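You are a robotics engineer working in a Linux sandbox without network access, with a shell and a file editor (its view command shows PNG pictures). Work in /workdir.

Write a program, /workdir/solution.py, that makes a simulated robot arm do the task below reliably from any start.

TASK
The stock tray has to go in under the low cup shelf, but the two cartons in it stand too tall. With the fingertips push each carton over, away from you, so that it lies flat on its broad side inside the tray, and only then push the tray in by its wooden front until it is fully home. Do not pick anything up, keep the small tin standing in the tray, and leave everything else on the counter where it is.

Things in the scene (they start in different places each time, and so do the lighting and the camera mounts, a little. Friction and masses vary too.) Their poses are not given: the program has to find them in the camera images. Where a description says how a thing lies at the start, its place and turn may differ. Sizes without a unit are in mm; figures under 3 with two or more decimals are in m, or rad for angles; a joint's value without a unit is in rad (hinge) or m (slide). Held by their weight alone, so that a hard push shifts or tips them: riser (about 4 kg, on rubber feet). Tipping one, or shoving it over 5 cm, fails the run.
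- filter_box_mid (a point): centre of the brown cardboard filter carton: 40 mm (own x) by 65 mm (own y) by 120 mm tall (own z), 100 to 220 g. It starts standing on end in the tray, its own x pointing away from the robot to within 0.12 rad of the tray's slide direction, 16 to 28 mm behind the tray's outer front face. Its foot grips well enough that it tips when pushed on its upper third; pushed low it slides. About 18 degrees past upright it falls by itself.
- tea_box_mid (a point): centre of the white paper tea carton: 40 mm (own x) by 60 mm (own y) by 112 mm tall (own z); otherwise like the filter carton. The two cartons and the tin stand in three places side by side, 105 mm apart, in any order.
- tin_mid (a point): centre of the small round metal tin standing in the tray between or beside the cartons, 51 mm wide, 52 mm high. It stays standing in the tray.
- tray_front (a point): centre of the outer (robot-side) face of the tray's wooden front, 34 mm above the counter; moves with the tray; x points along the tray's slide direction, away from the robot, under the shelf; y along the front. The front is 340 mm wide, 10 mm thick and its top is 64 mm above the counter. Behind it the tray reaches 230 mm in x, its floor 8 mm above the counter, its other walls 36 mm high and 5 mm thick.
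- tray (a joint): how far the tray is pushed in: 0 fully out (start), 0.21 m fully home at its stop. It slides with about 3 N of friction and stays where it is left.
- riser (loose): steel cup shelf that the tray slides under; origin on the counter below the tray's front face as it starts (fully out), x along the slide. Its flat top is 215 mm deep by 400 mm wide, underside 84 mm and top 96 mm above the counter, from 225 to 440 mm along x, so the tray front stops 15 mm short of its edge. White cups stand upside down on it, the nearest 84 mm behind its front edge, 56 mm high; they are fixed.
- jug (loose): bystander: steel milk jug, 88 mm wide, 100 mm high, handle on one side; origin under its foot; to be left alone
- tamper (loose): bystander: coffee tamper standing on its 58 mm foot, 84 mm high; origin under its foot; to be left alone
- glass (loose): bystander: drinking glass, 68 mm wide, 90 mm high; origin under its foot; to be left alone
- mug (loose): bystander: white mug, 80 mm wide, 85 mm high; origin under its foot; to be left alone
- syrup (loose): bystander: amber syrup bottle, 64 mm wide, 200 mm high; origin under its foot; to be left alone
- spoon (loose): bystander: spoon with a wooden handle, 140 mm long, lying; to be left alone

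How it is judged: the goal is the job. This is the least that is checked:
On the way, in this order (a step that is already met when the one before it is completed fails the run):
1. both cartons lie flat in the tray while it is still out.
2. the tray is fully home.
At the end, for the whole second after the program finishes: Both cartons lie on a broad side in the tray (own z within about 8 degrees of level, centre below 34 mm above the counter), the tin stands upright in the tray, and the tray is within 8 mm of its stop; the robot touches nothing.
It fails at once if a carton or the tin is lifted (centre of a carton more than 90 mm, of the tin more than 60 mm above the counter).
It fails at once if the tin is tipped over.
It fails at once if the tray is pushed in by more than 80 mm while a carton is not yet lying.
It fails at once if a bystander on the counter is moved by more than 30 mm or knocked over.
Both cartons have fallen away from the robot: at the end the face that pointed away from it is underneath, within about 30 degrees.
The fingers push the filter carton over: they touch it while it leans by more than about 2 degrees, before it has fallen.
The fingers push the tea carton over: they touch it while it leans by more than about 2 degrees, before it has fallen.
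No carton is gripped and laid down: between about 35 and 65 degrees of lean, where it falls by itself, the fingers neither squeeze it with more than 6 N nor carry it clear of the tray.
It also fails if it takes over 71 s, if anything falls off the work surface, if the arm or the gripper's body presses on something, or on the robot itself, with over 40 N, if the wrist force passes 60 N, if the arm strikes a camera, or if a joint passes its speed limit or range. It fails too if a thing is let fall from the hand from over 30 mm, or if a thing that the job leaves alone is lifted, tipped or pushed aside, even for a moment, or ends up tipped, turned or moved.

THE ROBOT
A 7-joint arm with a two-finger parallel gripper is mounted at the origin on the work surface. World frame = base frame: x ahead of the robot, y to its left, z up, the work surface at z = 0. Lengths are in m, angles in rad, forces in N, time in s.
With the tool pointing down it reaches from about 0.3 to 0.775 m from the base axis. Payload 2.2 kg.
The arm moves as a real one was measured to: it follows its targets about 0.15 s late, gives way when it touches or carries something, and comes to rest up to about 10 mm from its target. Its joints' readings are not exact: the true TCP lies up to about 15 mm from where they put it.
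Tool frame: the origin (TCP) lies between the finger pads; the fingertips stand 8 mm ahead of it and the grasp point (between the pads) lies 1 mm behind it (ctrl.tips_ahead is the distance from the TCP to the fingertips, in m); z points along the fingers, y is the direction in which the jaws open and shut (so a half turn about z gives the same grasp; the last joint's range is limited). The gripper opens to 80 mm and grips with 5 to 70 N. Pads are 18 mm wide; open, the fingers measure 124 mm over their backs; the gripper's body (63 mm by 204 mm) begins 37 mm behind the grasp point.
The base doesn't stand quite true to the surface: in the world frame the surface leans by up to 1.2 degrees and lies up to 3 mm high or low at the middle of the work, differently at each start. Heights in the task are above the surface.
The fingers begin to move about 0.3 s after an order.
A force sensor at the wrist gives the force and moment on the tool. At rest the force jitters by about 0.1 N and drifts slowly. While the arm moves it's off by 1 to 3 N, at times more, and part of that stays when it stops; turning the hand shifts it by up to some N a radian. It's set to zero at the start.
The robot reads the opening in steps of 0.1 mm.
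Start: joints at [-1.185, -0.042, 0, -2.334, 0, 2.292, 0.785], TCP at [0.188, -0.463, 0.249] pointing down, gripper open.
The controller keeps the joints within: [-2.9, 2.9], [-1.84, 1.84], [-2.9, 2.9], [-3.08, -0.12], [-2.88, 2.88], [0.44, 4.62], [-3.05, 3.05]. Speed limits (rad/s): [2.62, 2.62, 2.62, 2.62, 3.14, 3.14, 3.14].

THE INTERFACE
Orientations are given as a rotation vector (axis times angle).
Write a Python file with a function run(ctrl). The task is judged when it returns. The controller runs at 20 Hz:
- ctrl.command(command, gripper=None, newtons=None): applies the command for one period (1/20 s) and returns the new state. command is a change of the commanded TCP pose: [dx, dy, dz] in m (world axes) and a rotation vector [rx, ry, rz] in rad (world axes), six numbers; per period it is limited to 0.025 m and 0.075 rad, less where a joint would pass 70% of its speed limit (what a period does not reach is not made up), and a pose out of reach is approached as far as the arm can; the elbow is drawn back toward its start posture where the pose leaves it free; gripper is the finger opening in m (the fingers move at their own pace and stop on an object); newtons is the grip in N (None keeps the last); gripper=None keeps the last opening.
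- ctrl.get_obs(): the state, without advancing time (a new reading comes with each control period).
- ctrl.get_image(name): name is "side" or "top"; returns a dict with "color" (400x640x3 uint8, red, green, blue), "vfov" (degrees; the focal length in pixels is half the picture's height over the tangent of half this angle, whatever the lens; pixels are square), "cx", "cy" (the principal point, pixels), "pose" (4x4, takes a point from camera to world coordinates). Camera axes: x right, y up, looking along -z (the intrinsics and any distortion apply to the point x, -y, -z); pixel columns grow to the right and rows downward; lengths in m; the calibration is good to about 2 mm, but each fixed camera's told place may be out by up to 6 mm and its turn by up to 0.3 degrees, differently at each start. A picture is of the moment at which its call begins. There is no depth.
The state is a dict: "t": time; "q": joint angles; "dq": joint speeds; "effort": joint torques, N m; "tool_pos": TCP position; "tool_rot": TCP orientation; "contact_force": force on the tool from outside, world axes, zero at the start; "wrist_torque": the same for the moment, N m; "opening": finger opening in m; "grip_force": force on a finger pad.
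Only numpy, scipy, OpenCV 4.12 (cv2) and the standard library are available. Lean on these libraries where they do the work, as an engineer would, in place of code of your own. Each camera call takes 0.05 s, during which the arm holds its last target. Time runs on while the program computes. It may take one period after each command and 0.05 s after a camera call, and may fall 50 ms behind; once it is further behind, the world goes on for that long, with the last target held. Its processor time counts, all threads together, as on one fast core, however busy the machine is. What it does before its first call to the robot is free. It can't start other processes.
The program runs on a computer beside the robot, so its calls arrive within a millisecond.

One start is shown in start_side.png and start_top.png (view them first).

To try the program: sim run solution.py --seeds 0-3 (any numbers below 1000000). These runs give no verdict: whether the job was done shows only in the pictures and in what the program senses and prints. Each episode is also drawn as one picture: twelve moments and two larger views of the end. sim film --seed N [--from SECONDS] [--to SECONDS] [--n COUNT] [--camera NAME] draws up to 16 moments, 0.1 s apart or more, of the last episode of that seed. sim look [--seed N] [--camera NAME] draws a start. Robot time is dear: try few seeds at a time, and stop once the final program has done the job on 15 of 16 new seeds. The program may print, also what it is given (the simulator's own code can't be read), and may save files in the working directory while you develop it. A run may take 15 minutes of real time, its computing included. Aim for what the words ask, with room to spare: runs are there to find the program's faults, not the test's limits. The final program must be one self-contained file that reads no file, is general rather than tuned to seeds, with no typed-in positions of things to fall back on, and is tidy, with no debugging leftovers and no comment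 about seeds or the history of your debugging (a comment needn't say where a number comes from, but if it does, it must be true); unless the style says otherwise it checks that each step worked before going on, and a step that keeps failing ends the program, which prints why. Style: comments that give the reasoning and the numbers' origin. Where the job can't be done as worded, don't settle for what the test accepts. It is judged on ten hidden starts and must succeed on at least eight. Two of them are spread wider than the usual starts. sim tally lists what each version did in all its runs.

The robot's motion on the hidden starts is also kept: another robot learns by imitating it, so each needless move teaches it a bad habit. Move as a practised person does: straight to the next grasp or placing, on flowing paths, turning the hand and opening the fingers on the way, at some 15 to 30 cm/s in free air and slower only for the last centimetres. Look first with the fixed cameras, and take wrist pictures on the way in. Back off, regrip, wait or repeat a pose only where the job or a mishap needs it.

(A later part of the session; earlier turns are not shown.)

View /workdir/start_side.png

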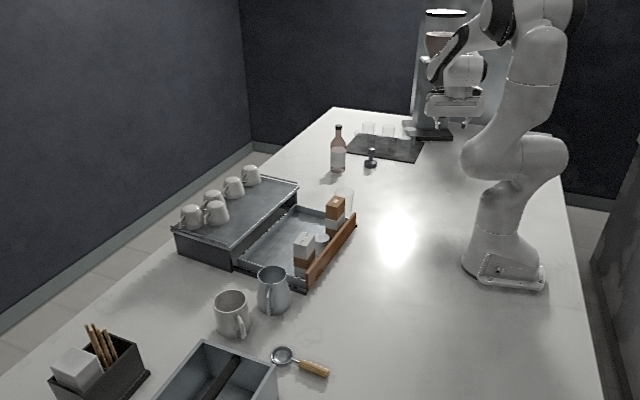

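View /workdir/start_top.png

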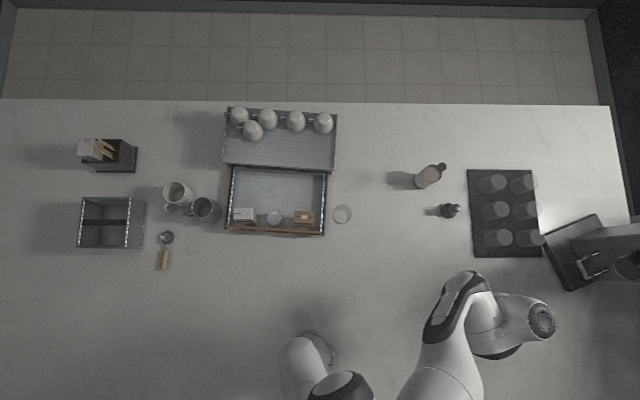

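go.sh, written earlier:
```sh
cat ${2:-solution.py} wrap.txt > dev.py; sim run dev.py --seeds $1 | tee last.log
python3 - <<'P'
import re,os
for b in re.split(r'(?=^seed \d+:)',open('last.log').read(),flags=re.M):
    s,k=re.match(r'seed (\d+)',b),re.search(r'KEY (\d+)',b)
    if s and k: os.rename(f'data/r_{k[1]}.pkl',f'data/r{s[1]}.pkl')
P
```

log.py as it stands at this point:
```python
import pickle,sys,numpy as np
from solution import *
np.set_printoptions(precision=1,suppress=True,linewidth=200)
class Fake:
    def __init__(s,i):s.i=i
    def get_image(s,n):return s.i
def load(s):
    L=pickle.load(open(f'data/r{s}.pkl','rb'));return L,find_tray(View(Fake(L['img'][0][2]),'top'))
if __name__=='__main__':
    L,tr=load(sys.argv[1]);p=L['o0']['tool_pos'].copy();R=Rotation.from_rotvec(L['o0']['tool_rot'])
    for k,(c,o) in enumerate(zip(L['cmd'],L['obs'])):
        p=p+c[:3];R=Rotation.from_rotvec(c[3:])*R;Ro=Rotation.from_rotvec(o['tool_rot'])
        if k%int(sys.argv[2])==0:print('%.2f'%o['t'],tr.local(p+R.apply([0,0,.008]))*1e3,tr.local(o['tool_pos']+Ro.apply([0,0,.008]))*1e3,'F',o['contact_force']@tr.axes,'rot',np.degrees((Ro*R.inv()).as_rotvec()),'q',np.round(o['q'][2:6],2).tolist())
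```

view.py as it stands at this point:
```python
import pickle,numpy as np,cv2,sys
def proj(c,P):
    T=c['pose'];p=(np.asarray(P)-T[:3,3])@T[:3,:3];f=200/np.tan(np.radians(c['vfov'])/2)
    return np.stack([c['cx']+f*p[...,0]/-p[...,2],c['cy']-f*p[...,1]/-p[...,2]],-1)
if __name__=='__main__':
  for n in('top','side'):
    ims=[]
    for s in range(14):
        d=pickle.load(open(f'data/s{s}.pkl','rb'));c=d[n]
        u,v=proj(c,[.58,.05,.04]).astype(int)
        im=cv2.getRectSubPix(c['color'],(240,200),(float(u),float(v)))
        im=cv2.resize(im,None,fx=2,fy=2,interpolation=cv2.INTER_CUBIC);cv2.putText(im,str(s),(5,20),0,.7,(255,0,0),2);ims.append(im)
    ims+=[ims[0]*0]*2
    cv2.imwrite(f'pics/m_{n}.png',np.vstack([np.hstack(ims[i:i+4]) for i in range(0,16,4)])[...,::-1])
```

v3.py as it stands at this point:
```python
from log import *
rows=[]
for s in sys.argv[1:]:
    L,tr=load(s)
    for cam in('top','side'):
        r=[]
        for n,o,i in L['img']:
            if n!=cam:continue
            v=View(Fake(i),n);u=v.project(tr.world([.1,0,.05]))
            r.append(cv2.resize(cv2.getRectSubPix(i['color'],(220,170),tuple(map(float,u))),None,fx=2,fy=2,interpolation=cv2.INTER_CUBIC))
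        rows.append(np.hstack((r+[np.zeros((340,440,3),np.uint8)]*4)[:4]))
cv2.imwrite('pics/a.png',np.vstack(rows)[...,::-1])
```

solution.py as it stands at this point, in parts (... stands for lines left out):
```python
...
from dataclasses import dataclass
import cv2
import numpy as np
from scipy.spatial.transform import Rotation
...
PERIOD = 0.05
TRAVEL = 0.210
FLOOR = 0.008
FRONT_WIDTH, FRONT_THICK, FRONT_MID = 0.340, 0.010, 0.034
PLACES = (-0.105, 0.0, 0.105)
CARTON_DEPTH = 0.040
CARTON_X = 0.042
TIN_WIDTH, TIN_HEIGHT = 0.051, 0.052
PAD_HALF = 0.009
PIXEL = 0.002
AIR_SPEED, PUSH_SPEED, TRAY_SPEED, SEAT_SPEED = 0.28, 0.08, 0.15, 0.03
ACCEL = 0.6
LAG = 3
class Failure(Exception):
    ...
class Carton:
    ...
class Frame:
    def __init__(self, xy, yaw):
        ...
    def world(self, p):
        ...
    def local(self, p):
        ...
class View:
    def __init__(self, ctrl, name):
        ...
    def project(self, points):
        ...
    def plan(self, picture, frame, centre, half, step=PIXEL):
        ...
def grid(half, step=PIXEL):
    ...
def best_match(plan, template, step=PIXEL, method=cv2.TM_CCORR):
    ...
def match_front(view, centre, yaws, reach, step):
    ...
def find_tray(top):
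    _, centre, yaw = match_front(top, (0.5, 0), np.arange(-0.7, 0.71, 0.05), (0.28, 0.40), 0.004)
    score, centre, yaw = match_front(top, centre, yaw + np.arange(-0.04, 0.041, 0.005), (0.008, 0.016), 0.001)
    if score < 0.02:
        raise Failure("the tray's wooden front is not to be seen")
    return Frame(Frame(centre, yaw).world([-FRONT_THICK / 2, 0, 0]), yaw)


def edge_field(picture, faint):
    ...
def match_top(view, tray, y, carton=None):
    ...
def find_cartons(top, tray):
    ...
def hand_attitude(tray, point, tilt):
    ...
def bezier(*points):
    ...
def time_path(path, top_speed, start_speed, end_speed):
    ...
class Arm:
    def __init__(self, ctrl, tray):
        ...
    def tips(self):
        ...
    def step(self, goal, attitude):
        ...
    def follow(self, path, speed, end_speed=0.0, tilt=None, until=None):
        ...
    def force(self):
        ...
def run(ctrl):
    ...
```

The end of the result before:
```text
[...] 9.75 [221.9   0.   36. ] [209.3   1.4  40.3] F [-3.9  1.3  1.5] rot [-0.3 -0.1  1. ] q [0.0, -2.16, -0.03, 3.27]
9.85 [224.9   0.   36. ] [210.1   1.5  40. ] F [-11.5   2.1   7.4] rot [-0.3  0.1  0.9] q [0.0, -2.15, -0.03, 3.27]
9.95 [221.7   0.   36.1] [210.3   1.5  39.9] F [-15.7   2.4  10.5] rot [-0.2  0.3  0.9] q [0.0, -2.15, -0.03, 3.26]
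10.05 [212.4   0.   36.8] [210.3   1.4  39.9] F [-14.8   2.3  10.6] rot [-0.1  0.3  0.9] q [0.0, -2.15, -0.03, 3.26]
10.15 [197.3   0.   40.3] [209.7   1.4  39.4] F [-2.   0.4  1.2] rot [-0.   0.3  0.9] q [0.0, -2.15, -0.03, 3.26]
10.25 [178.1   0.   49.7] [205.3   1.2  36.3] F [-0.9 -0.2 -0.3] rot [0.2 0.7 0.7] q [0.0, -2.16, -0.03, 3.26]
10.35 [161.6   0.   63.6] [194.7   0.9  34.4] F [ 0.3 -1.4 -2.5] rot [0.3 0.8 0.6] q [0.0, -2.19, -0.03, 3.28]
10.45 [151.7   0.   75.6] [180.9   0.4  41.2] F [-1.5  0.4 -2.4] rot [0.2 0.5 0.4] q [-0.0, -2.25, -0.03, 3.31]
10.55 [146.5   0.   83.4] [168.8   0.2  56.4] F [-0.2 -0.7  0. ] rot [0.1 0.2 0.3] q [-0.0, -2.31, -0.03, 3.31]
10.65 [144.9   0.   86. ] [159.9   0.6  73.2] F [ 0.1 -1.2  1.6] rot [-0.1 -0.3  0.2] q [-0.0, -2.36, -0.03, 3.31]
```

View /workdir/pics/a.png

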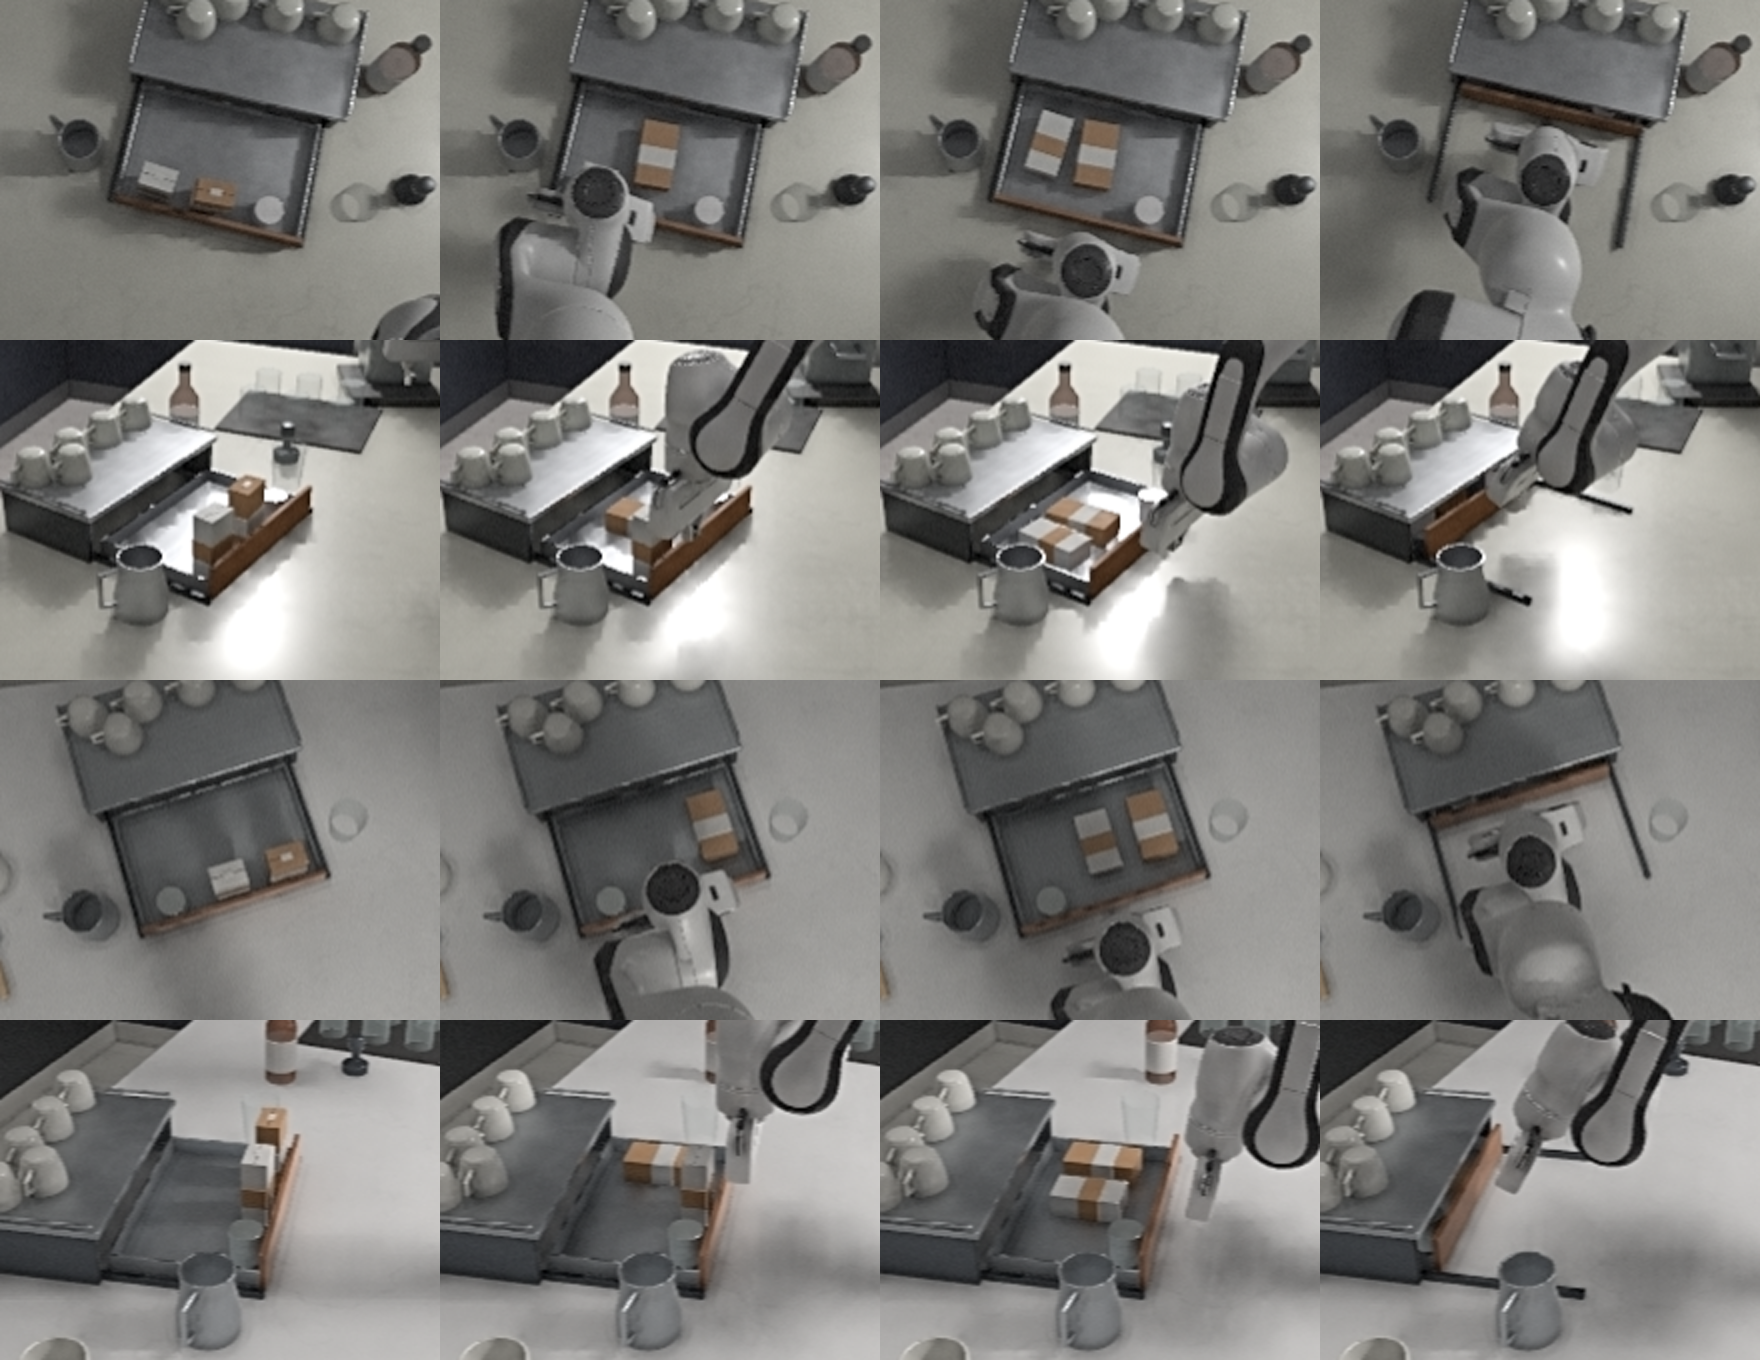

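```bash
cd /workdir; cat > solution.py <<'E'
"""Tip the two cartons over in the stock tray, then push the tray home under the cup shelf.

Everything is located with the top camera: it looks almost straight down and all heights are
given, so one picture fixes a position to a few millimetres. The shut fingertips then make
three strokes (carton, carton, tray) joined by curves, and a picture checks each stroke.

Units are m, rad, s and N. The tray frame has its origin on the counter under the middle of the
wooden front's outer face as it starts, x along the slide, y to the left and z up.
"""
from dataclasses import dataclass

import cv2
import numpy as np
from scipy.spatial.transform import Rotation

cv2.setNumThreads(1)  # the time of all threads counts, and the pictures are small

# From the task description.
PERIOD = 0.05
TRAVEL, HOME_TOLERANCE = 0.210, 0.008
FLOOR, BACK_WALL = 0.008, 0.225          # height of the tray's floor, x of its back wall's inside
FRONT_WIDTH, FRONT_THICK = 0.340, 0.010
FRONT_MID, FRONT_TOP = 0.034, 0.064
PLACES = (-0.105, 0.0, 0.105)            # y of the three places in the tray
CARTON_DEPTH = 0.040
CARTON_X = 0.042                         # the near face stands 16 to 28 mm in: 22 + 40 / 2
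TIN_WIDTH, TIN_HEIGHT = 0.051, 0.052
PAD_HALF = 0.009                         # the 18 mm pad touches this far ahead of the tool axis

# Vision.
PIXEL = 0.002            # of the plan views; a camera pixel covers about 3.5 mm of the tray
MIN_FRONT_SCORE = 0.02   # measured contrast of the wooden front: 0.04 and more
MIN_BROWN_WARMTH = 0.03  # measured: 0.07 and more for the brown top, under 0.02 for the others
MIN_OUTLINE = 0.55       # share of an outline that must be seen; wrong shapes measured 0.5 at most

# Motion.
AIR_SPEED = 0.28
TOUCH_SPEED = 0.08       # slow enough that a carton is tipped rather than flung
SLIDE_SPEED = 0.15
SEAT_SPEED = 0.025       # the stop measured about 3 N per mm, and the arm answers 0.15 s late
ACCELERATION = 0.6       # along the path and round its bends
RUN_UP = 0.022           # straight stretch before a touch; covers the 15 mm error of the TCP
BELOW_TOP = 0.021        # about the middle of a carton's upper third: equal room either way
STROKE = 0.055           # 18 degrees of lean take 32 mm at that height; the rest covers errors
RISE = 0.007             # the touched spot rises this much as the carton rolls over its far edge
SWING_LIFT = 0.015       # the hand was measured to dip 10 mm when it draws back quickly
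# The gripper's body juts out 22 mm beyond the pads but the front stops only 15 mm short of the
# shelf, so the hand leans back for the tray: 0.46 rad leaves about 14 mm of room. It leans less
# at first, because close to the base the full lean would take the elbow to its limit.
LEAN_OUT, LEAN_HOME = 0.17, 0.46
JAM_FORCE = 15.0         # sliding measured 4 to 7 N; the 4 kg shelf must not be shoved
SEAT_FORCE = 3.0         # rise over the sliding force that marks the stop
TRIES = 3


class Failure(Exception):
    """A step cannot be done; the message says why."""


@dataclass
class Carton:
    name: str
    width: float
    height: float
    x: float = 0.0       # centre while it stands, in the tray frame
    y: float = 0.0
    raised: float = 0.0  # corrections to the push height and stroke after a failed push
    further: float = 0.0
    pushes: int = 0


class Frame:
    """An upright frame on the counter."""

    def __init__(self, xy, yaw):
        self.origin, self.yaw = np.array([xy[0], xy[1], 0.0]), yaw
        self.axes = Rotation.from_euler("z", yaw).as_matrix()

    def world(self, point):
        return np.asarray(point) @ self.axes.T + self.origin

    def local(self, point):
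        return (np.asarray(point) - self.origin) @ self.axes


# ---------------------------------------------------------------------------------- vision

class View:
    """A picture from the top camera."""

    def __init__(self, ctrl):
        image = ctrl.get_image("top")
        self.rgb, self.pose = np.float32(image["color"]), np.asarray(image["pose"])
        self.focal = self.rgb.shape[0] / 2 / np.tan(np.radians(image["vfov"]) / 2)
        self.centre = np.array([image["cx"], image["cy"]])
        # Warmth is high on wood and cardboard. Dividing by brightness takes out shadows (the 30
        # keeps noise down in dark spots); subtracting the median takes out the light's tint.
        red, green, blue = cv2.split(self.rgb)
        self.warmth = (red - blue) / (red + green + blue + 30)
        self.warmth -= np.median(self.warmth[::4, ::4])

    def project(self, points):
        p = (points - self.pose[:3, 3]) @ self.pose[:3, :3]
        return self.centre + self.focal * p[..., :2] * [1, -1] / -p[..., 2:]

    def plan(self, picture, frame, centre, half, step=PIXEL):
        """True-to-scale view of the level patch centre +- half; rows run along x, columns along y."""
        size = np.round(2 * np.asarray(half) / step).astype(int)
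        cells = np.array([[0, 0], [0, 1], [1, 1], [1, 0]]) * size
        points = frame.world(np.c_[(cells - size / 2) * step, np.zeros(4)] + centre)
        warp = cv2.getPerspectiveTransform(np.float32(cells[:, ::-1]), np.float32(self.project(points)))
        return cv2.warpPerspective(picture, warp, (size[1] + 1, size[0] + 1),
                                   flags=cv2.INTER_LINEAR | cv2.WARP_INVERSE_MAP,
                                   borderMode=cv2.BORDER_REPLICATE)


def grid(half, step=PIXEL):
    """The x and y of each pixel of a template that spans +- half."""
    counts = [round(2 * h / step) for h in half]
    return np.meshgrid(*((np.arange(n + 1) - n / 2) * step for n in counts), indexing="ij")


def best_match(plan, template, step=PIXEL):
    """Best score of a template in a plan view, and its offset from the view's centre."""
    scores = cv2.matchTemplate(np.float32(plan), np.float32(template), cv2.TM_CCORR)
    _, score, _, (column, row) = cv2.minMaxLoc(scores)
    return score, (np.array([row, column]) - (np.array(scores.shape) - 1) / 2) * step


def match_front(view, centre, yaws, reach, step):
    """Find the wooden front, a long warm bar, near centre; returns (score, middle, yaw)."""
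    half = np.array([0.032, 0.200])
    x, y = grid(half, step)
    warmth = np.clip(view.warmth, 0, 0.1)  # so that a carton cannot outweigh the wood
    found = []
    for yaw in yaws:
        frame = Frame(centre, yaw)
        # The camera sees the board's top and, foreshortened, its face. Colour blurs over 8 mm.
        eye = frame.local(view.pose[:3, 3])
        thick = FRONT_THICK + 2 * (FRONT_TOP - FRONT_MID) * abs(eye[0]) / eye[2]
        bar = np.clip(0.5 - np.maximum(abs(x) - thick / 2, abs(y) - FRONT_WIDTH / 2) / 0.008, 0, 1)
        used = (x < thick / 2) | (abs(y) > 0.150)  # leave out the strip where the cartons stand
        template = (bar - bar[used].mean()) * used
        plan = view.plan(warmth, frame, (0, 0, FRONT_MID), half + reach, step)
        score, shift = best_match(plan, template / template[template > 0].sum(), step)
        found.append((score, frame.world([*shift, 0]), yaw))
    return max(found, key=lambda f: f[0])


def find_tray(view):
    """The tray frame: search all of the counter where the arm could do the job, then refine."""
    _, middle, yaw = match_front(view, (0.45, 0), np.arange(-0.6, 0.61, 0.05), (0.20, 0.36), 0.004)
    score, middle, yaw = match_front(view, middle, yaw + np.arange(-0.04, 0.041, 0.01), (0.008, 0.016), 0.001)
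    if score < MIN_FRONT_SCORE:
        raise Failure("the tray's wooden front is not to be seen")
    return Frame(Frame(middle, yaw).world([-FRONT_THICK / 2, 0, 0]), yaw)


def tray_travel(view, tray):
    """How far the tray is in. The camera's own error cancels, since it also fixed the frame."""
    centre = tray.world([TRAVEL, 0, 0])
    score, middle, _ = match_front(view, centre, [tray.yaw], (0.060, 0.004), 0.001)
    if score < MIN_FRONT_SCORE:
        raise Failure("the tray's front is not to be seen near the shelf")
    return tray.local(middle)[0] - FRONT_THICK / 2


def edge_field(picture, faint):
    """Edge directions as doubled-angle vectors, of unit length for edges well above faint.

    Neither the sign nor the size of the contrast counts: the steel floor can be darker or
    brighter than the things on it, depending on the light.
    """
    gx, gy = np.gradient(np.atleast_3d(cv2.GaussianBlur(np.float32(picture), (0, 0), 0.8)), axis=(0, 1))
    field = np.dstack([(gx * gx - gy * gy).mean(2), (2 * gx * gy).mean(2)])
    return field / ((gx * gx + gy * gy).mean(2, keepdims=True) + faint ** 2)


def match_outline(view, tray, centre, reach, half, shapes):
    """Find the best of some level shapes (signed distances on grid(half)) within centre +- reach.

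    Returns about the share of its outline that is seen, and its x, y.
    """
    edges = edge_field(view.plan(view.rgb, tray, centre, half + reach), faint=2.0)  # camera noise
    found = []
    for distance in shapes:
        outline = edge_field(np.clip(0.5 - distance / PIXEL, 0, 1), faint=0.5)
        found.append(best_match(edges, outline / np.linalg.norm(outline, axis=2).sum()))
    score, shift = max(found, key=lambda f: f[0])
    return score, shift + centre[:2]


def match_rectangle(view, tray, centre, reach, length, width, turn):
    """Find a level rectangle that may be turned by up to +- turn."""
    half = np.array([length + width * turn, width + length * turn]) / 2 + 3 * PIXEL
    x, y = grid(half)
    yaws = np.linspace(-turn, turn, 7)
    shapes = [np.maximum(abs(x * c + y * s) - length / 2, abs(y * c - x * s) - width / 2)
              for c, s in zip(np.cos(yaws), np.sin(yaws))]
    return match_outline(view, tray, centre, reach, half, shapes)


def match_standing(view, tray, carton, x, y, reach=(0.016, 0.016)):
    return match_rectangle(view, tray, (x, y, FLOOR + carton.height), reach, CARTON_DEPTH, carton.width, 0.15)


def match_lying(view, tray, carton):
    # It rolls over its far bottom edge, and may skid or bounce a few centimetres.
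    centre = (carton.x + (CARTON_DEPTH + carton.height) / 2, carton.y, FLOOR + CARTON_DEPTH)
    return match_rectangle(view, tray, centre, (0.040, 0.030), carton.height, carton.width, 0.24)


def match_tin(view, tray, y):
    half = np.full(2, TIN_WIDTH / 2 + 3 * PIXEL)
    disc = np.hypot(*grid(half)) - TIN_WIDTH / 2
    return match_outline(view, tray, (CARTON_X, y, FLOOR + TIN_HEIGHT), (0.016, 0.016), half, [disc])


def find_cartons(view, tray):
    """The brown carton is known by its colour, the white one from the tin by its square top."""
    brown, white = Carton("filter carton", 0.065, 0.120), Carton("tea carton", 0.060, 0.112)
    warmth = {y: view.plan(view.warmth, tray, (CARTON_X, y, FLOOR + brown.height), (0.012, 0.022)).mean()
              for y in PLACES}
    *others, brown_y = sorted(PLACES, key=warmth.get)
    if warmth[brown_y] < MIN_BROWN_WARMTH:
        raise Failure("the filter carton is not to be seen in the tray")
    _, (brown.x, brown.y) = match_standing(view, tray, brown, CARTON_X, brown_y)

    tops = {y: match_standing(view, tray, white, CARTON_X, y) for y in others}
    score, (white.x, white.y) = tops[max(others, key=lambda y: tops[y][0] - match_tin(view, tray, y)[0])]
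    if score < MIN_OUTLINE:
        raise Failure("the tea carton is not to be seen in the tray")
    return [brown, white]


# ---------------------------------------------------------------------------------- motion

def bezier(*controls):
    """Closely spaced points of a Bezier curve; two control points give a straight line."""
    s = np.linspace(0, 1, 150)[:, None, None]
    points = np.array(controls, float)[None]
    while points.shape[1] > 1:
        points = (1 - s) * points[:, :-1] + s * points[:, 1:]
    return points[:, 0]


def time_path(path, top_speed, start_speed, end_speed):
    """One point of the path per period, each with the share of the way that is done by then."""
    steps = np.diff(path, axis=0)
    lengths = np.linalg.norm(steps, axis=1)
    way = np.r_[0, np.cumsum(lengths)]
    bend = np.linalg.norm(np.diff(steps / lengths[:, None], axis=0), axis=1) / lengths[1:]
    limit = np.r_[start_speed, np.minimum(top_speed, np.sqrt(ACCELERATION / (bend + 1e-6))), end_speed]
    # At each point, the highest speed from which every other point's limit can still be kept.
    speed = np.sqrt((limit ** 2 + 2 * ACCELERATION * abs(way[:, None] - way)).min(axis=1))
    times = np.r_[0, np.cumsum(2 * lengths / (speed[1:] + speed[:-1]))]
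    ticks = np.linspace(0, times[-1], max(1, round(times[-1] / PERIOD)) + 1)[1:]
    points = np.column_stack([np.interp(ticks, times, axis) for axis in path.T])
    return zip(points, np.interp(ticks, times, way) / way[-1])


class Hand:
    """Leads the shut fingertips along paths given in the tray frame."""

    def __init__(self, ctrl, tray):
        self.ctrl, self.tray, self.state = ctrl, tray, ctrl.get_obs()
        self.tcp = np.array(self.state["tool_pos"])  # as last commanded, like attitude and goal
        self.attitude = Rotation.from_rotvec(self.state["tool_rot"])
        self.goal, self.speed, self.lean = self.tips(), 0.0, 0.0
        self.forces = []  # against the slide direction, for each period of the latest path

    def tips(self):
        """Where the joint readings put the fingertips."""
        ahead = Rotation.from_rotvec(self.state["tool_rot"]).apply([0, 0, self.ctrl.tips_ahead])
        return self.tray.local(self.state["tool_pos"] + ahead)

    def pushing_attitude(self, goal):
        """Jaws side by side across the slide, the wrist leaning back towards the base.

        Leaning in the arm's own plane spares the wrist the big swings it would need to lean
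        sideways while nearly straight.
        """
        x, y, _ = self.tray.world(goal)
        along = np.r_[np.array([x, y]) / np.hypot(x, y) * np.sin(self.lean), -np.cos(self.lean)]
        across = np.cross(along, self.tray.axes[:, 0])
        across /= np.linalg.norm(across)
        return Rotation.from_matrix(np.c_[np.cross(across, along), across, along])

    def step(self, goal, attitude):
        tcp = self.tray.world(goal) - attitude.apply([0, 0, self.ctrl.tips_ahead])
        turn = (attitude * self.attitude.inv()).as_rotvec()
        self.state = self.ctrl.command(np.r_[tcp - self.tcp, turn], gripper=0.0, newtons=10)
        self.goal, self.tcp, self.attitude = goal, tcp, attitude
        self.forces.append(-np.dot(self.state["contact_force"], self.tray.axes[:, 0]))

    def move(self, *controls, speed, end_speed=0.0, lean=None, max_force=np.inf):
        """Follow a Bezier curve from the last goal, turning the hand on the way.

        Returns True if it broke off because the fingers met more than max_force.
        """
        first_lean, last_lean = self.lean, self.lean if lean is None else lean
        twist = (self.attitude * self.pushing_attitude(self.goal).inv()).as_rotvec()
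        self.forces = []
        for goal, share in time_path(bezier(self.goal, *controls), speed, self.speed, end_speed):
            blend = (1 - np.cos(np.pi * share)) / 2
            self.lean = first_lean + blend * (last_lean - first_lean)
            self.step(goal, Rotation.from_rotvec((1 - blend) * twist) * self.pushing_attitude(goal))
            if self.forces[-1] > max_force:
                # The target is ahead of the fingers: take it back so that the force stops rising.
                self.step(np.r_[self.tips()[0], goal[1:]], self.attitude)
                self.speed = 0.0
                return True
        self.speed = end_speed
        return False


# ---------------------------------------------------------------------------------- the job

def touch_point(carton):
    return np.array([carton.x - CARTON_DEPTH / 2 - PAD_HALF, carton.y,
                     FLOOR + carton.height - BELOW_TOP + carton.raised])


def line_up(hand, ready, lean):
    """Swing to ready, arriving along the slide and still moving, so that the push follows on."""
    x, y, z = hand.goal
    if x > 0:
        # Over the tray: first draw back beyond the front, clear of any carton still standing.
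        controls = [(-0.050, y, max(z, ready[2]) + SWING_LIFT), ready - (0.040, 0, 0)]
    elif z < FRONT_TOP:
        # Down before the front: climb on the robot's side of it.
        controls = [(x - 0.020, y, ready[2]), ready - (0.040, 0, 0)]
    else:
        controls = [ready - (0.070, 0, 0)]
    hand.move(*controls, ready, speed=AIR_SPEED, end_speed=TOUCH_SPEED, lean=lean)


def line_up_with_carton(hand, carton):
    # Upright, the gripper's body passes 46 mm above the fingertips and so clears both cartons.
    line_up(hand, touch_point(carton) - (RUN_UP, 0, 0), lean=0.0)


def tip_over(hand, carton):
    carton.pushes += 1
    end = touch_point(carton) + (STROKE + carton.further, 0, RISE)
    if hand.move(end, speed=TOUCH_SPEED, max_force=JAM_FORCE):
        raise Failure(f"the fingers met something hard while pushing the {carton.name}")


def prepare_retry(view, tray, carton):
    """Find a carton that did not fall, and correct the next push by what became of it."""
    if carton.pushes >= TRIES:
        raise Failure(f"the {carton.name} is not lying after {TRIES} pushes")
    score, (x, y) = match_standing(view, tray, carton, carton.x + 0.020, carton.y, (0.036, 0.024))
    if score < MIN_OUTLINE:
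        raise Failure(f"the {carton.name} is seen neither lying flat nor standing")
    if x + CARTON_DEPTH / 2 + carton.height > BACK_WALL:
        raise Failure(f"the {carton.name} has slid too far back to fall inside the tray")
    if x - carton.x > 0.010:   # it slid, so the push was too low
        carton.raised += 0.010
    else:                      # the fingers passed over it or stopped short
        carton.raised -= 0.010
        carton.further += 0.010
    carton.x, carton.y = x, y
    print(f"the {carton.name} still stands: pushing it again")


def lay_cartons_flat(ctrl, hand, tray, cartons):
    """Tip both cartons, the nearer first; ends lined up with the tray's front.

    Each push is checked from the start of the next one, where the hand is out of the camera's
    way, so that no move is made just to look.
    """
    carton, other = sorted(cartons, key=lambda c: abs(c.y - hand.goal[1]))
    line_up_with_carton(hand, carton)
    tip_over(hand, carton)
    line_up_with_carton(hand, other)
    # From here the wrist can hide part of the first carton, and the second push does not depend
    # on it. So a doubt is settled by the unobstructed look before the tray is touched.
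    if match_lying(View(ctrl), tray, carton)[0] < MIN_OUTLINE:
        print(f"the {carton.name} is not seen lying yet")
    tip_over(hand, other)
    while True:
        line_up(hand, np.array([-PAD_HALF - RUN_UP, 0, FRONT_MID]), LEAN_OUT)
        view = View(ctrl)
        standing = [c for c in cartons if match_lying(view, tray, c)[0] < MIN_OUTLINE]
        if not standing:
            return
        hand.speed = 0.0
        for carton in standing:
            prepare_retry(view, tray, carton)
            line_up_with_carton(hand, carton)
            tip_over(hand, carton)


def push_tray_home(ctrl, hand, tray):
    """Slide the tray briskly, feel for its stop over the last centimetres, let go and look."""
    home = np.array([TRAVEL - PAD_HALF, 0, FRONT_MID])
    hand.move((0, 0, FRONT_MID), speed=TOUCH_SPEED, end_speed=TOUCH_SPEED)
    slow_from = home - (0.015, 0, 0)
    if hand.move(slow_from, speed=SLIDE_SPEED, end_speed=SEAT_SPEED, lean=LEAN_HOME, max_force=JAM_FORCE):
        seat_force = None
    else:
        # Measured on the way, so it includes this tray's friction and the sensor's offset.
        seat_force = np.median(hand.forces) + SEAT_FORCE
    for attempt in range(TRIES):
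        if seat_force is not None:
            hand.move(home + (0.040, 0, 0), speed=SEAT_SPEED, max_force=seat_force)
        # Back and a little up: off the front and out of the camera's view of it.
        hand.move(hand.goal - (0.040, 0, 0), hand.goal + (-0.070, 0, 0.035), speed=AIR_SPEED)
        travel = tray_travel(View(ctrl), tray)
        if travel > TRAVEL - HOME_TOLERANCE:
            return travel
        if seat_force is None or attempt == TRIES - 1:
            raise Failure(f"the tray sticks {1000 * (TRAVEL - travel):.0f} mm short of its stop")
        print("the tray is not home yet: pushing it again")
        seat_force = min(seat_force + SEAT_FORCE, JAM_FORCE)
        ready = np.array([travel - PAD_HALF - 0.015, 0, FRONT_MID])
        hand.move(ready - (0.020, 0, 0), ready, speed=SLIDE_SPEED, end_speed=SEAT_SPEED)


def run(ctrl):
    try:
        view = View(ctrl)
        tray = find_tray(view)
        cartons = find_cartons(view, tray)
        hand = Hand(ctrl, tray)
        lay_cartons_flat(ctrl, hand, tray, cartons)
        travel = push_tray_home(ctrl, hand, tray)
        print(f"done: both cartons lie flat and the tray is home ({1000 * travel:.0f} mm in)")
    except Failure as failure:
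        print(f"stopped: {failure}")
E
cat > log.py <<'E'
import pickle,sys,numpy as np,time
from solution import *
np.set_printoptions(precision=1,suppress=True,linewidth=200)
class Fake:
    def __init__(s,i):s.i=i
    def get_image(s,n):return s.i
V=lambda i:View(Fake(i))
def load(s):
    L=pickle.load(open(f'data/r{s}.pkl','rb'));return L,find_tray(V(L['img'][0][2]))
def traj(L,tr):
    p=L['o0']['tool_pos'].copy();R=Rotation.from_rotvec(L['o0']['tool_rot']);out=[]
    for c,o in zip(L['cmd'],L['obs']):
        p=p+c[:3];R=Rotation.from_rotvec(c[3:])*R;Ro=Rotation.from_rotvec(o['tool_rot'])
        out.append(np.r_[o['t'],tr.local(p+R.apply([0,0,.008]))*1e3,tr.local(o['tool_pos']+Ro.apply([0,0,.008]))*1e3,o['contact_force']@tr.axes,np.degrees((Ro*R.inv()).as_rotvec())])
    return np.array(out)
if __name__=='__main__':
    L,tr=load(sys.argv[1])
    for r in traj(L,tr)[::int(sys.argv[2])]:print('%.2f'%r[0],r[1:4],r[4:7],'F',r[7:10],r[10:])
E
cat > off.py <<'E'
from log import *
for s in range(14):
    v=V(pickle.load(open(f'data/s{s}.pkl','rb'))['top']);t=time.process_time();tr=find_tray(v);cs=find_cartons(v,tr);t=time.process_time()-t
    print(s,tr.origin[:2]*1e3,round(tr.yaw,3),'%.3f'%match_front(v,tr.origin,[tr.yaw],(.01,.01),.001)[0],[(round(c.x*1e3),round(c.y*1e3),'st %.2f ly %.2f'%(match_standing(v,tr,c,c.x+.02,c.y,(.036,.024))[0],match_lying(v,tr,c)[0])) for c in cs],'%.2f s'%t)
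for s in(0,1):
    L,tr=load(s);I=[V(i) for n,o,i in L['img'] if n=='top'];cs=find_cartons(I[0],tr);t=time.process_time()
    print([[round(match_lying(v,tr,c)[0],2) for c in cs] for v in I[:3]],(time.process_time()-t)/6,tray_travel(I[3],tr))
E
python3 off.py
```

```text
0 [ 400.5 -157.7] -0.23 0.080 [(46, 4, 'st 0.59 ly 0.24'), (48, 105, 'st 0.93 ly 0.30')] 0.14 s
1 [455.4  38.8] 0.21 0.072 [(34, -103, 'st 0.60 ly 0.43'), (38, 0, 'st 0.87 ly 0.46')] 0.04 s
2 [ 455.  -111.3] -0.18 0.083 [(40, 2, 'st 0.68 ly 0.25'), (44, -103, 'st 0.94 ly 0.46')] 0.04 s
3 [ 437.2 -144.8] 0.04 0.061 [(36, 109, 'st 0.68 ly 0.42'), (32, -103, 'st 0.95 ly 0.40')] 0.04 s
4 [451.7 -31.1] -0.17 0.059 [(42, -109, 'st 0.70 ly 0.43'), (46, -2, 'st 0.90 ly 0.31')] 0.04 s
5 [478.4   2.3] -0.12 0.060 [(36, -4, 'st 0.48 ly 0.15'), (38, 101, 'st 0.88 ly 0.37')] 0.04 s
6 [451.2 -55.1] -0.05 0.060 [(46, 0, 'st 0.78 ly 0.23'), (48, -103, 'st 0.87 ly 0.55')] 0.04 s
7 [477.6  84.8] -0.12 0.059 [(36, 97, 'st 0.71 ly 0.43'), (36, -111, 'st 0.93 ly 0.45')] 0.04 s
8 [440.2  45.1] 0.13 0.053 [(38, -4, 'st 0.72 ly 0.24'), (44, -111, 'st 0.91 ly 0.45')] 0.04 s
9 [484.1  15.3] 0.13 0.063 [(40, -97, 'st 0.64 ly 0.44'), (34, 111, 'st 0.88 ly 0.37')] 0.04 s
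10 [450.2 -25.3] -0.15 0.058 [(44, 2, 'st 0.68 ly 0.24'), (42, -109, 'st 0.93 ly 0.42')] 0.04 s
11 [424.5  50.1] -0.21 0.079 [(44, 97, 'st 0.63 ly 0.40'), (46, -4, 'st 0.89 ly 0.28')] 0.04 s
12 [437.3 143.4] -0.13 0.074 [(26, -113, 'st 0.57 ly 0.39'), (42, -6, 'st 0.86 ly 0.25')] 0.04 s
13 [431.6  87.3] -0.11 0.047 [(36, -109, 'st 0.70 ly 0.39'), (34, 99, 'st 0.81 ly 0.34')] 0.04 s
[[0.25, 0.29], [0.77, 0.39], [0.78, 0.92]] 0.00815178600000003 0.21000000000000013
[[0.43, 0.43], [0.7, 0.23], [0.73, 0.76]] 0.008079544333333319 0.20599999999999993
```

```bash
cd /workdir; python3 - <<'E'
s=open('solution.py').read()
a=s.index('def match_rectangle');b=s.index('def match_tin')
s=s[:a]+'''def match_standing(view, tray, carton, x, y, reach=(0.016, 0.016)):
    """Find the top of a standing carton, which may be turned by 0.12 rad either way."""
    half = np.array([CARTON_DEPTH, carton.width]) / 2 + 5 * PIXEL
    u, v = grid(half)
    yaws = np.linspace(-0.12, 0.12, 5)
    shapes = [np.maximum(abs(u * c + v * s) - CARTON_DEPTH / 2, abs(v * c - u * s) - carton.width / 2)
              for c, s in zip(np.cos(yaws), np.sin(yaws))]
    return match_outline(view, tray, (x, y, FLOOR + carton.height), reach, half, shapes)


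def lying_warmth(view, tray, carton):
    """Warmth of the least warm of the carton's brown bands, where they show once it lies.

    It rolls over its far bottom edge and may skid a few centimetres. While it stands, there is
    only grey floor where its farthest band would be.
    """
    middle = carton.x + (CARTON_DEPTH + carton.height) / 2
    plans = [view.plan(view.warmth, tray, (middle + band, carton.y, FLOOR + CARTON_DEPTH), (0.040, 0.040))
             for band in carton.bands]
    patch = np.full((11, 19), 1 / (11 * 19), np.float32)  # 22 by 38 mm: well inside a band
    return np.min([cv2.matchTemplate(plan, patch, cv2.TM_CCORR) for plan in plans], axis=0).max()


def is_lying(view, tray, carton):
    return lying_warmth(view, tray, carton) > MIN_BROWN_WARMTH


'''+s[b:]
s=s.replace("    edges = edge_field(view.plan(view.rgb, tray, centre, half + reach), faint=2.0)  # camera noise\n",
"""    # Warmth is added as a channel because cardboard is about as bright as the floor.
    channels = [view.plan(picture, tray, centre, half + reach) for picture in (view.rgb, 800 * view.warmth)]
    edges = edge_field(np.dstack(channels), faint=2.0)  # camera noise measured 2 grey levels
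""")
s=s.replace("    height: float\n","    height: float\n    bands: tuple         # middles of its brown parts along its height, from its centre\n")
s=s.replace('''    brown, white = Carton("filter carton", 0.065, 0.120), Carton("tea carton", 0.060, 0.112)
''','''    # As seen in the pictures: one is brown with a white waist, the other white with a brown waist.
    brown = Carton("filter carton", 0.065, 0.120, bands=(-0.040, 0.040))
    white = Carton("tea carton", 0.060, 0.112, bands=(0.0,))
''')
s=s.replace("if match_lying(View(ctrl), tray, carton)[0] < MIN_OUTLINE:","if not is_lying(View(ctrl), tray, carton):")
s=s.replace("if match_lying(view, tray, c)[0] < MIN_OUTLINE]","if not is_lying(view, tray, c)]")
open('solution.py','w').write(s)
s=open('off.py').read().replace("match_lying(v,tr,c)[0]","lying_warmth(v,tr,c)").replace("ly %.2f","ly %.3f").replace("round(lying_warmth(v,tr,c),2)","round(float(lying_warmth(v,tr,c)),3)")
open('off.py','w').write(s)
E
python3 off.py
cat > summ.py <<'E'
from log import *
rows=[]
for s in sys.argv[1:]:
    L,tr=load(s);I=[V(i) for n,o,i in L['img'] if n=='top'];cs=find_cartons(I[0],tr);T=traj(L,tr)
    f=-T[:,7];k=np.argmax(T[:,4]);e=[]
    for c in cs:
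        p=touch_point(c)*1e3;m=(T[:,6]>80)&(abs(T[:,2]-p[1])<.01)&(T[:,4]>p[0])&(np.gradient(T[:,1])>0)
        if m.any():e+=list(T[m][0,5:7]-p[1:])
    print(s,tr.origin[:2]*1e3,'%.2f'%tr.yaw,'ly',[['%.3f'%lying_warmth(v,tr,c) for c in cs] for v in I[1:3]],'err yz',np.array(e),'stop',T[k,4:7],'Fmax %.1f'%f.max(),'gapmax %.2f'%np.diff(T[:,0]).max(),'t0 %.2f'%T[0,0])
    r=[cv2.flip(v.plan(v.rgb,tr,(.18,0,.048),(.24,.30),.002),-1) for v in (I[0],I[-2],I[-1])]
    r=np.hstack(r).astype(np.uint8);cv2.putText(r,s,(3,18),0,.6,(255,0,0),2);rows.append(r)
if len(rows)%2:rows.append(rows[0]*0)
cv2.imwrite('pics/a.png',cv2.convertScaleAbs(np.vstack([np.hstack(rows[i:i+2]) for i in range(0,len(rows),2)])[...,::-1],alpha=1.4))
E
bash go.sh 2-7 | grep -v KEY; python3 summ.py 2 3 4 5 6 7
```

View /workdir/pics/a.png

```text
0 [ 400.5 -157.7] -0.23 0.080 [(46, 6, 'st 0.77 ly -0.024'), (48, 105, 'st 0.92 ly -0.023')] 0.14 s
1 [455.4  38.8] 0.21 0.072 [(34, -103, 'st 0.71 ly -0.014'), (38, 0, 'st 0.86 ly -0.010')] 0.04 s
2 [ 455.  -111.3] -0.18 0.083 [(40, 2, 'st 0.79 ly -0.020'), (44, -103, 'st 0.92 ly -0.019')] 0.04 s
3 [ 437.2 -144.8] 0.04 0.061 [(36, 109, 'st 0.76 ly -0.004'), (32, -103, 'st 0.94 ly -0.003')] 0.04 s
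4 [451.7 -31.1] -0.17 0.059 [(42, -109, 'st 0.75 ly -0.025'), (46, -2, 'st 0.89 ly -0.025')] 0.04 s
5 [478.4   2.3] -0.12 0.060 [(34, -4, 'st 0.68 ly -0.016'), (38, 101, 'st 0.86 ly -0.011')] 0.04 s
6 [451.2 -55.1] -0.05 0.060 [(46, 0, 'st 0.80 ly -0.006'), (48, -103, 'st 0.86 ly -0.004')] 0.04 s
7 [477.6  84.8] -0.12 0.059 [(36, 97, 'st 0.77 ly -0.012'), (36, -111, 'st 0.92 ly -0.011')] 0.04 s
8 [440.2  45.1] 0.13 0.053 [(38, -4, 'st 0.78 ly -0.032'), (44, -111, 'st 0.89 ly -0.028')] 0.04 s
9 [484.1  15.3] 0.13 0.063 [(40, -95, 'st 0.74 ly -0.021'), (34, 111, 'st 0.87 ly -0.019')] 0.04 s
10 [450.2 -25.3] -0.15 0.058 [(44, 2, 'st 0.78 ly -0.018'), (42, -109, 'st 0.92 ly -0.012')] 0.04 s
11 [424.5  50.1] -0.21 0.079 [(44, 99, 'st 0.71 ly -0.018'), (48, -4, 'st 0.89 ly -0.016')] 0.04 s
12 [437.3 143.4] -0.13 0.074 [(34, -109, 'st 0.70 ly -0.013'), (42, -6, 'st 0.85 ly -0.010')] 0.04 s
13 [431.6  87.3] -0.11 0.047 [(36, -107, 'st 0.78 ly -0.014'), (34, 99, 'st 0.79 ly -0.014')] 0.04 s
[[-0.024, -0.023], [0.112, -0.023], [0.112, 0.107]] 0.0001251434999999986 0.21000000000000013
[[-0.014, -0.009], [0.127, -0.011], [0.127, 0.121]] 0.00012386183333334966 0.20599999999999993
seed 2: ran (11.55 s)
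  peaks (forces smoothed over 0.04 s; joint_speed as a share of its limit): {'wrist_N': 12.35, 'joint_speed': 0.39}
  printed:
    done: both cartons lie flat and the tray is home (209 mm in)
seed 3: ran (11.65 s)
  peaks (forces smoothed over 0.04 s; joint_speed as a share of its limit): {'wrist_N': 12.5, 'joint_speed': 0.31}
  printed:
    done: both cartons lie flat and the tray is home (211 mm in)
seed 4: ran (11.85 s)
  peaks (forces smoothed over 0.04 s; joint_speed as a share of its limit): {'wrist_N': 10.22, 'joint_speed': 0.41}
  printed:
    done: both cartons lie flat and the tray is home (211 mm in)
seed 5: ran (12.2 s)
  peaks (forces smoothed over 0.04 s; joint_speed as a share of its limit): {'wrist_N': 13.16, 'joint_speed': 0.38}
  printed:
    done: both cartons lie flat and the tray is home (207 mm in)
seed 6: ran (11.85 s)
  peaks (forces smoothed over 0.04 s; joint_speed as a share of its limit): {'wrist_N': 10.9, 'joint_speed': 0.39}
  printed:
    done: both cartons lie flat and the tray is home (208 mm in)
seed 7: ran (12.3 s)
  peaks (forces smoothed over 0.04 s; joint_speed as a share of its limit): {'wrist_N': 11.0, 'joint_speed': 0.39}
  printed:
    done: both cartons lie flat and the tray is home (211 mm in)
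seed 2 drawn, picture: /workdir/pics/film_22_2.png
seed 3 drawn, picture: /workdir/pics/film_22_3.png
seed 4 drawn, picture: /workdir/pics/film_22_4.png
seed 5 drawn, picture: /workdir/pics/film_22_5.png
seed 6 drawn, picture: /workdir/pics/film_22_6.png
seed 7 drawn, picture: /workdir/pics/film_22_7.png
6 run
2 [ 455.  -111.3] -0.18 ly [['-0.021', '0.101'], ['0.105', '0.102']] err yz [-0.2  5.9  2.1  5.7] stop [206.6  -1.3  38.8] Fmax 10.4 gapmax 0.10 t0 0.10
3 [ 437.2 -144.8] 0.04 ly [['-0.004', '0.106'], ['0.110', '0.106']] err yz [0.6 6.8 2.7 5.2] stop [204.9  -0.3  38.7] Fmax 10.7 gapmax 0.10 t0 0.10
4 [451.7 -31.1] -0.17 ly [['0.099', '-0.024'], ['0.098', '0.097']] err yz [1.  5.6 0.1 5.9] stop [210.3  -2.1  37.1] Fmax 9.1 gapmax 0.10 t0 0.10
5 [478.4   2.2] -0.11 ly [['0.117', '-0.011'], ['0.119', '0.112']] err yz [] stop [207.5   2.3  38.4] Fmax 11.3 gapmax 0.10 t0 0.10
6 [451.2 -55.1] -0.05 ly [['-0.006', '0.093'], ['0.099', '0.096']] err yz [0.  5.9 1.9 5.7] stop [207.9  -3.1  36.5] Fmax 10.6 gapmax 0.10 t0 0.10
7 [477.7  85.8] -0.12 ly [['-0.011', '0.102'], ['0.109', '0.102']] err yz [] stop [207.3  -1.6  39. ] Fmax 9.8 gapmax 0.10 t0 0.10
```

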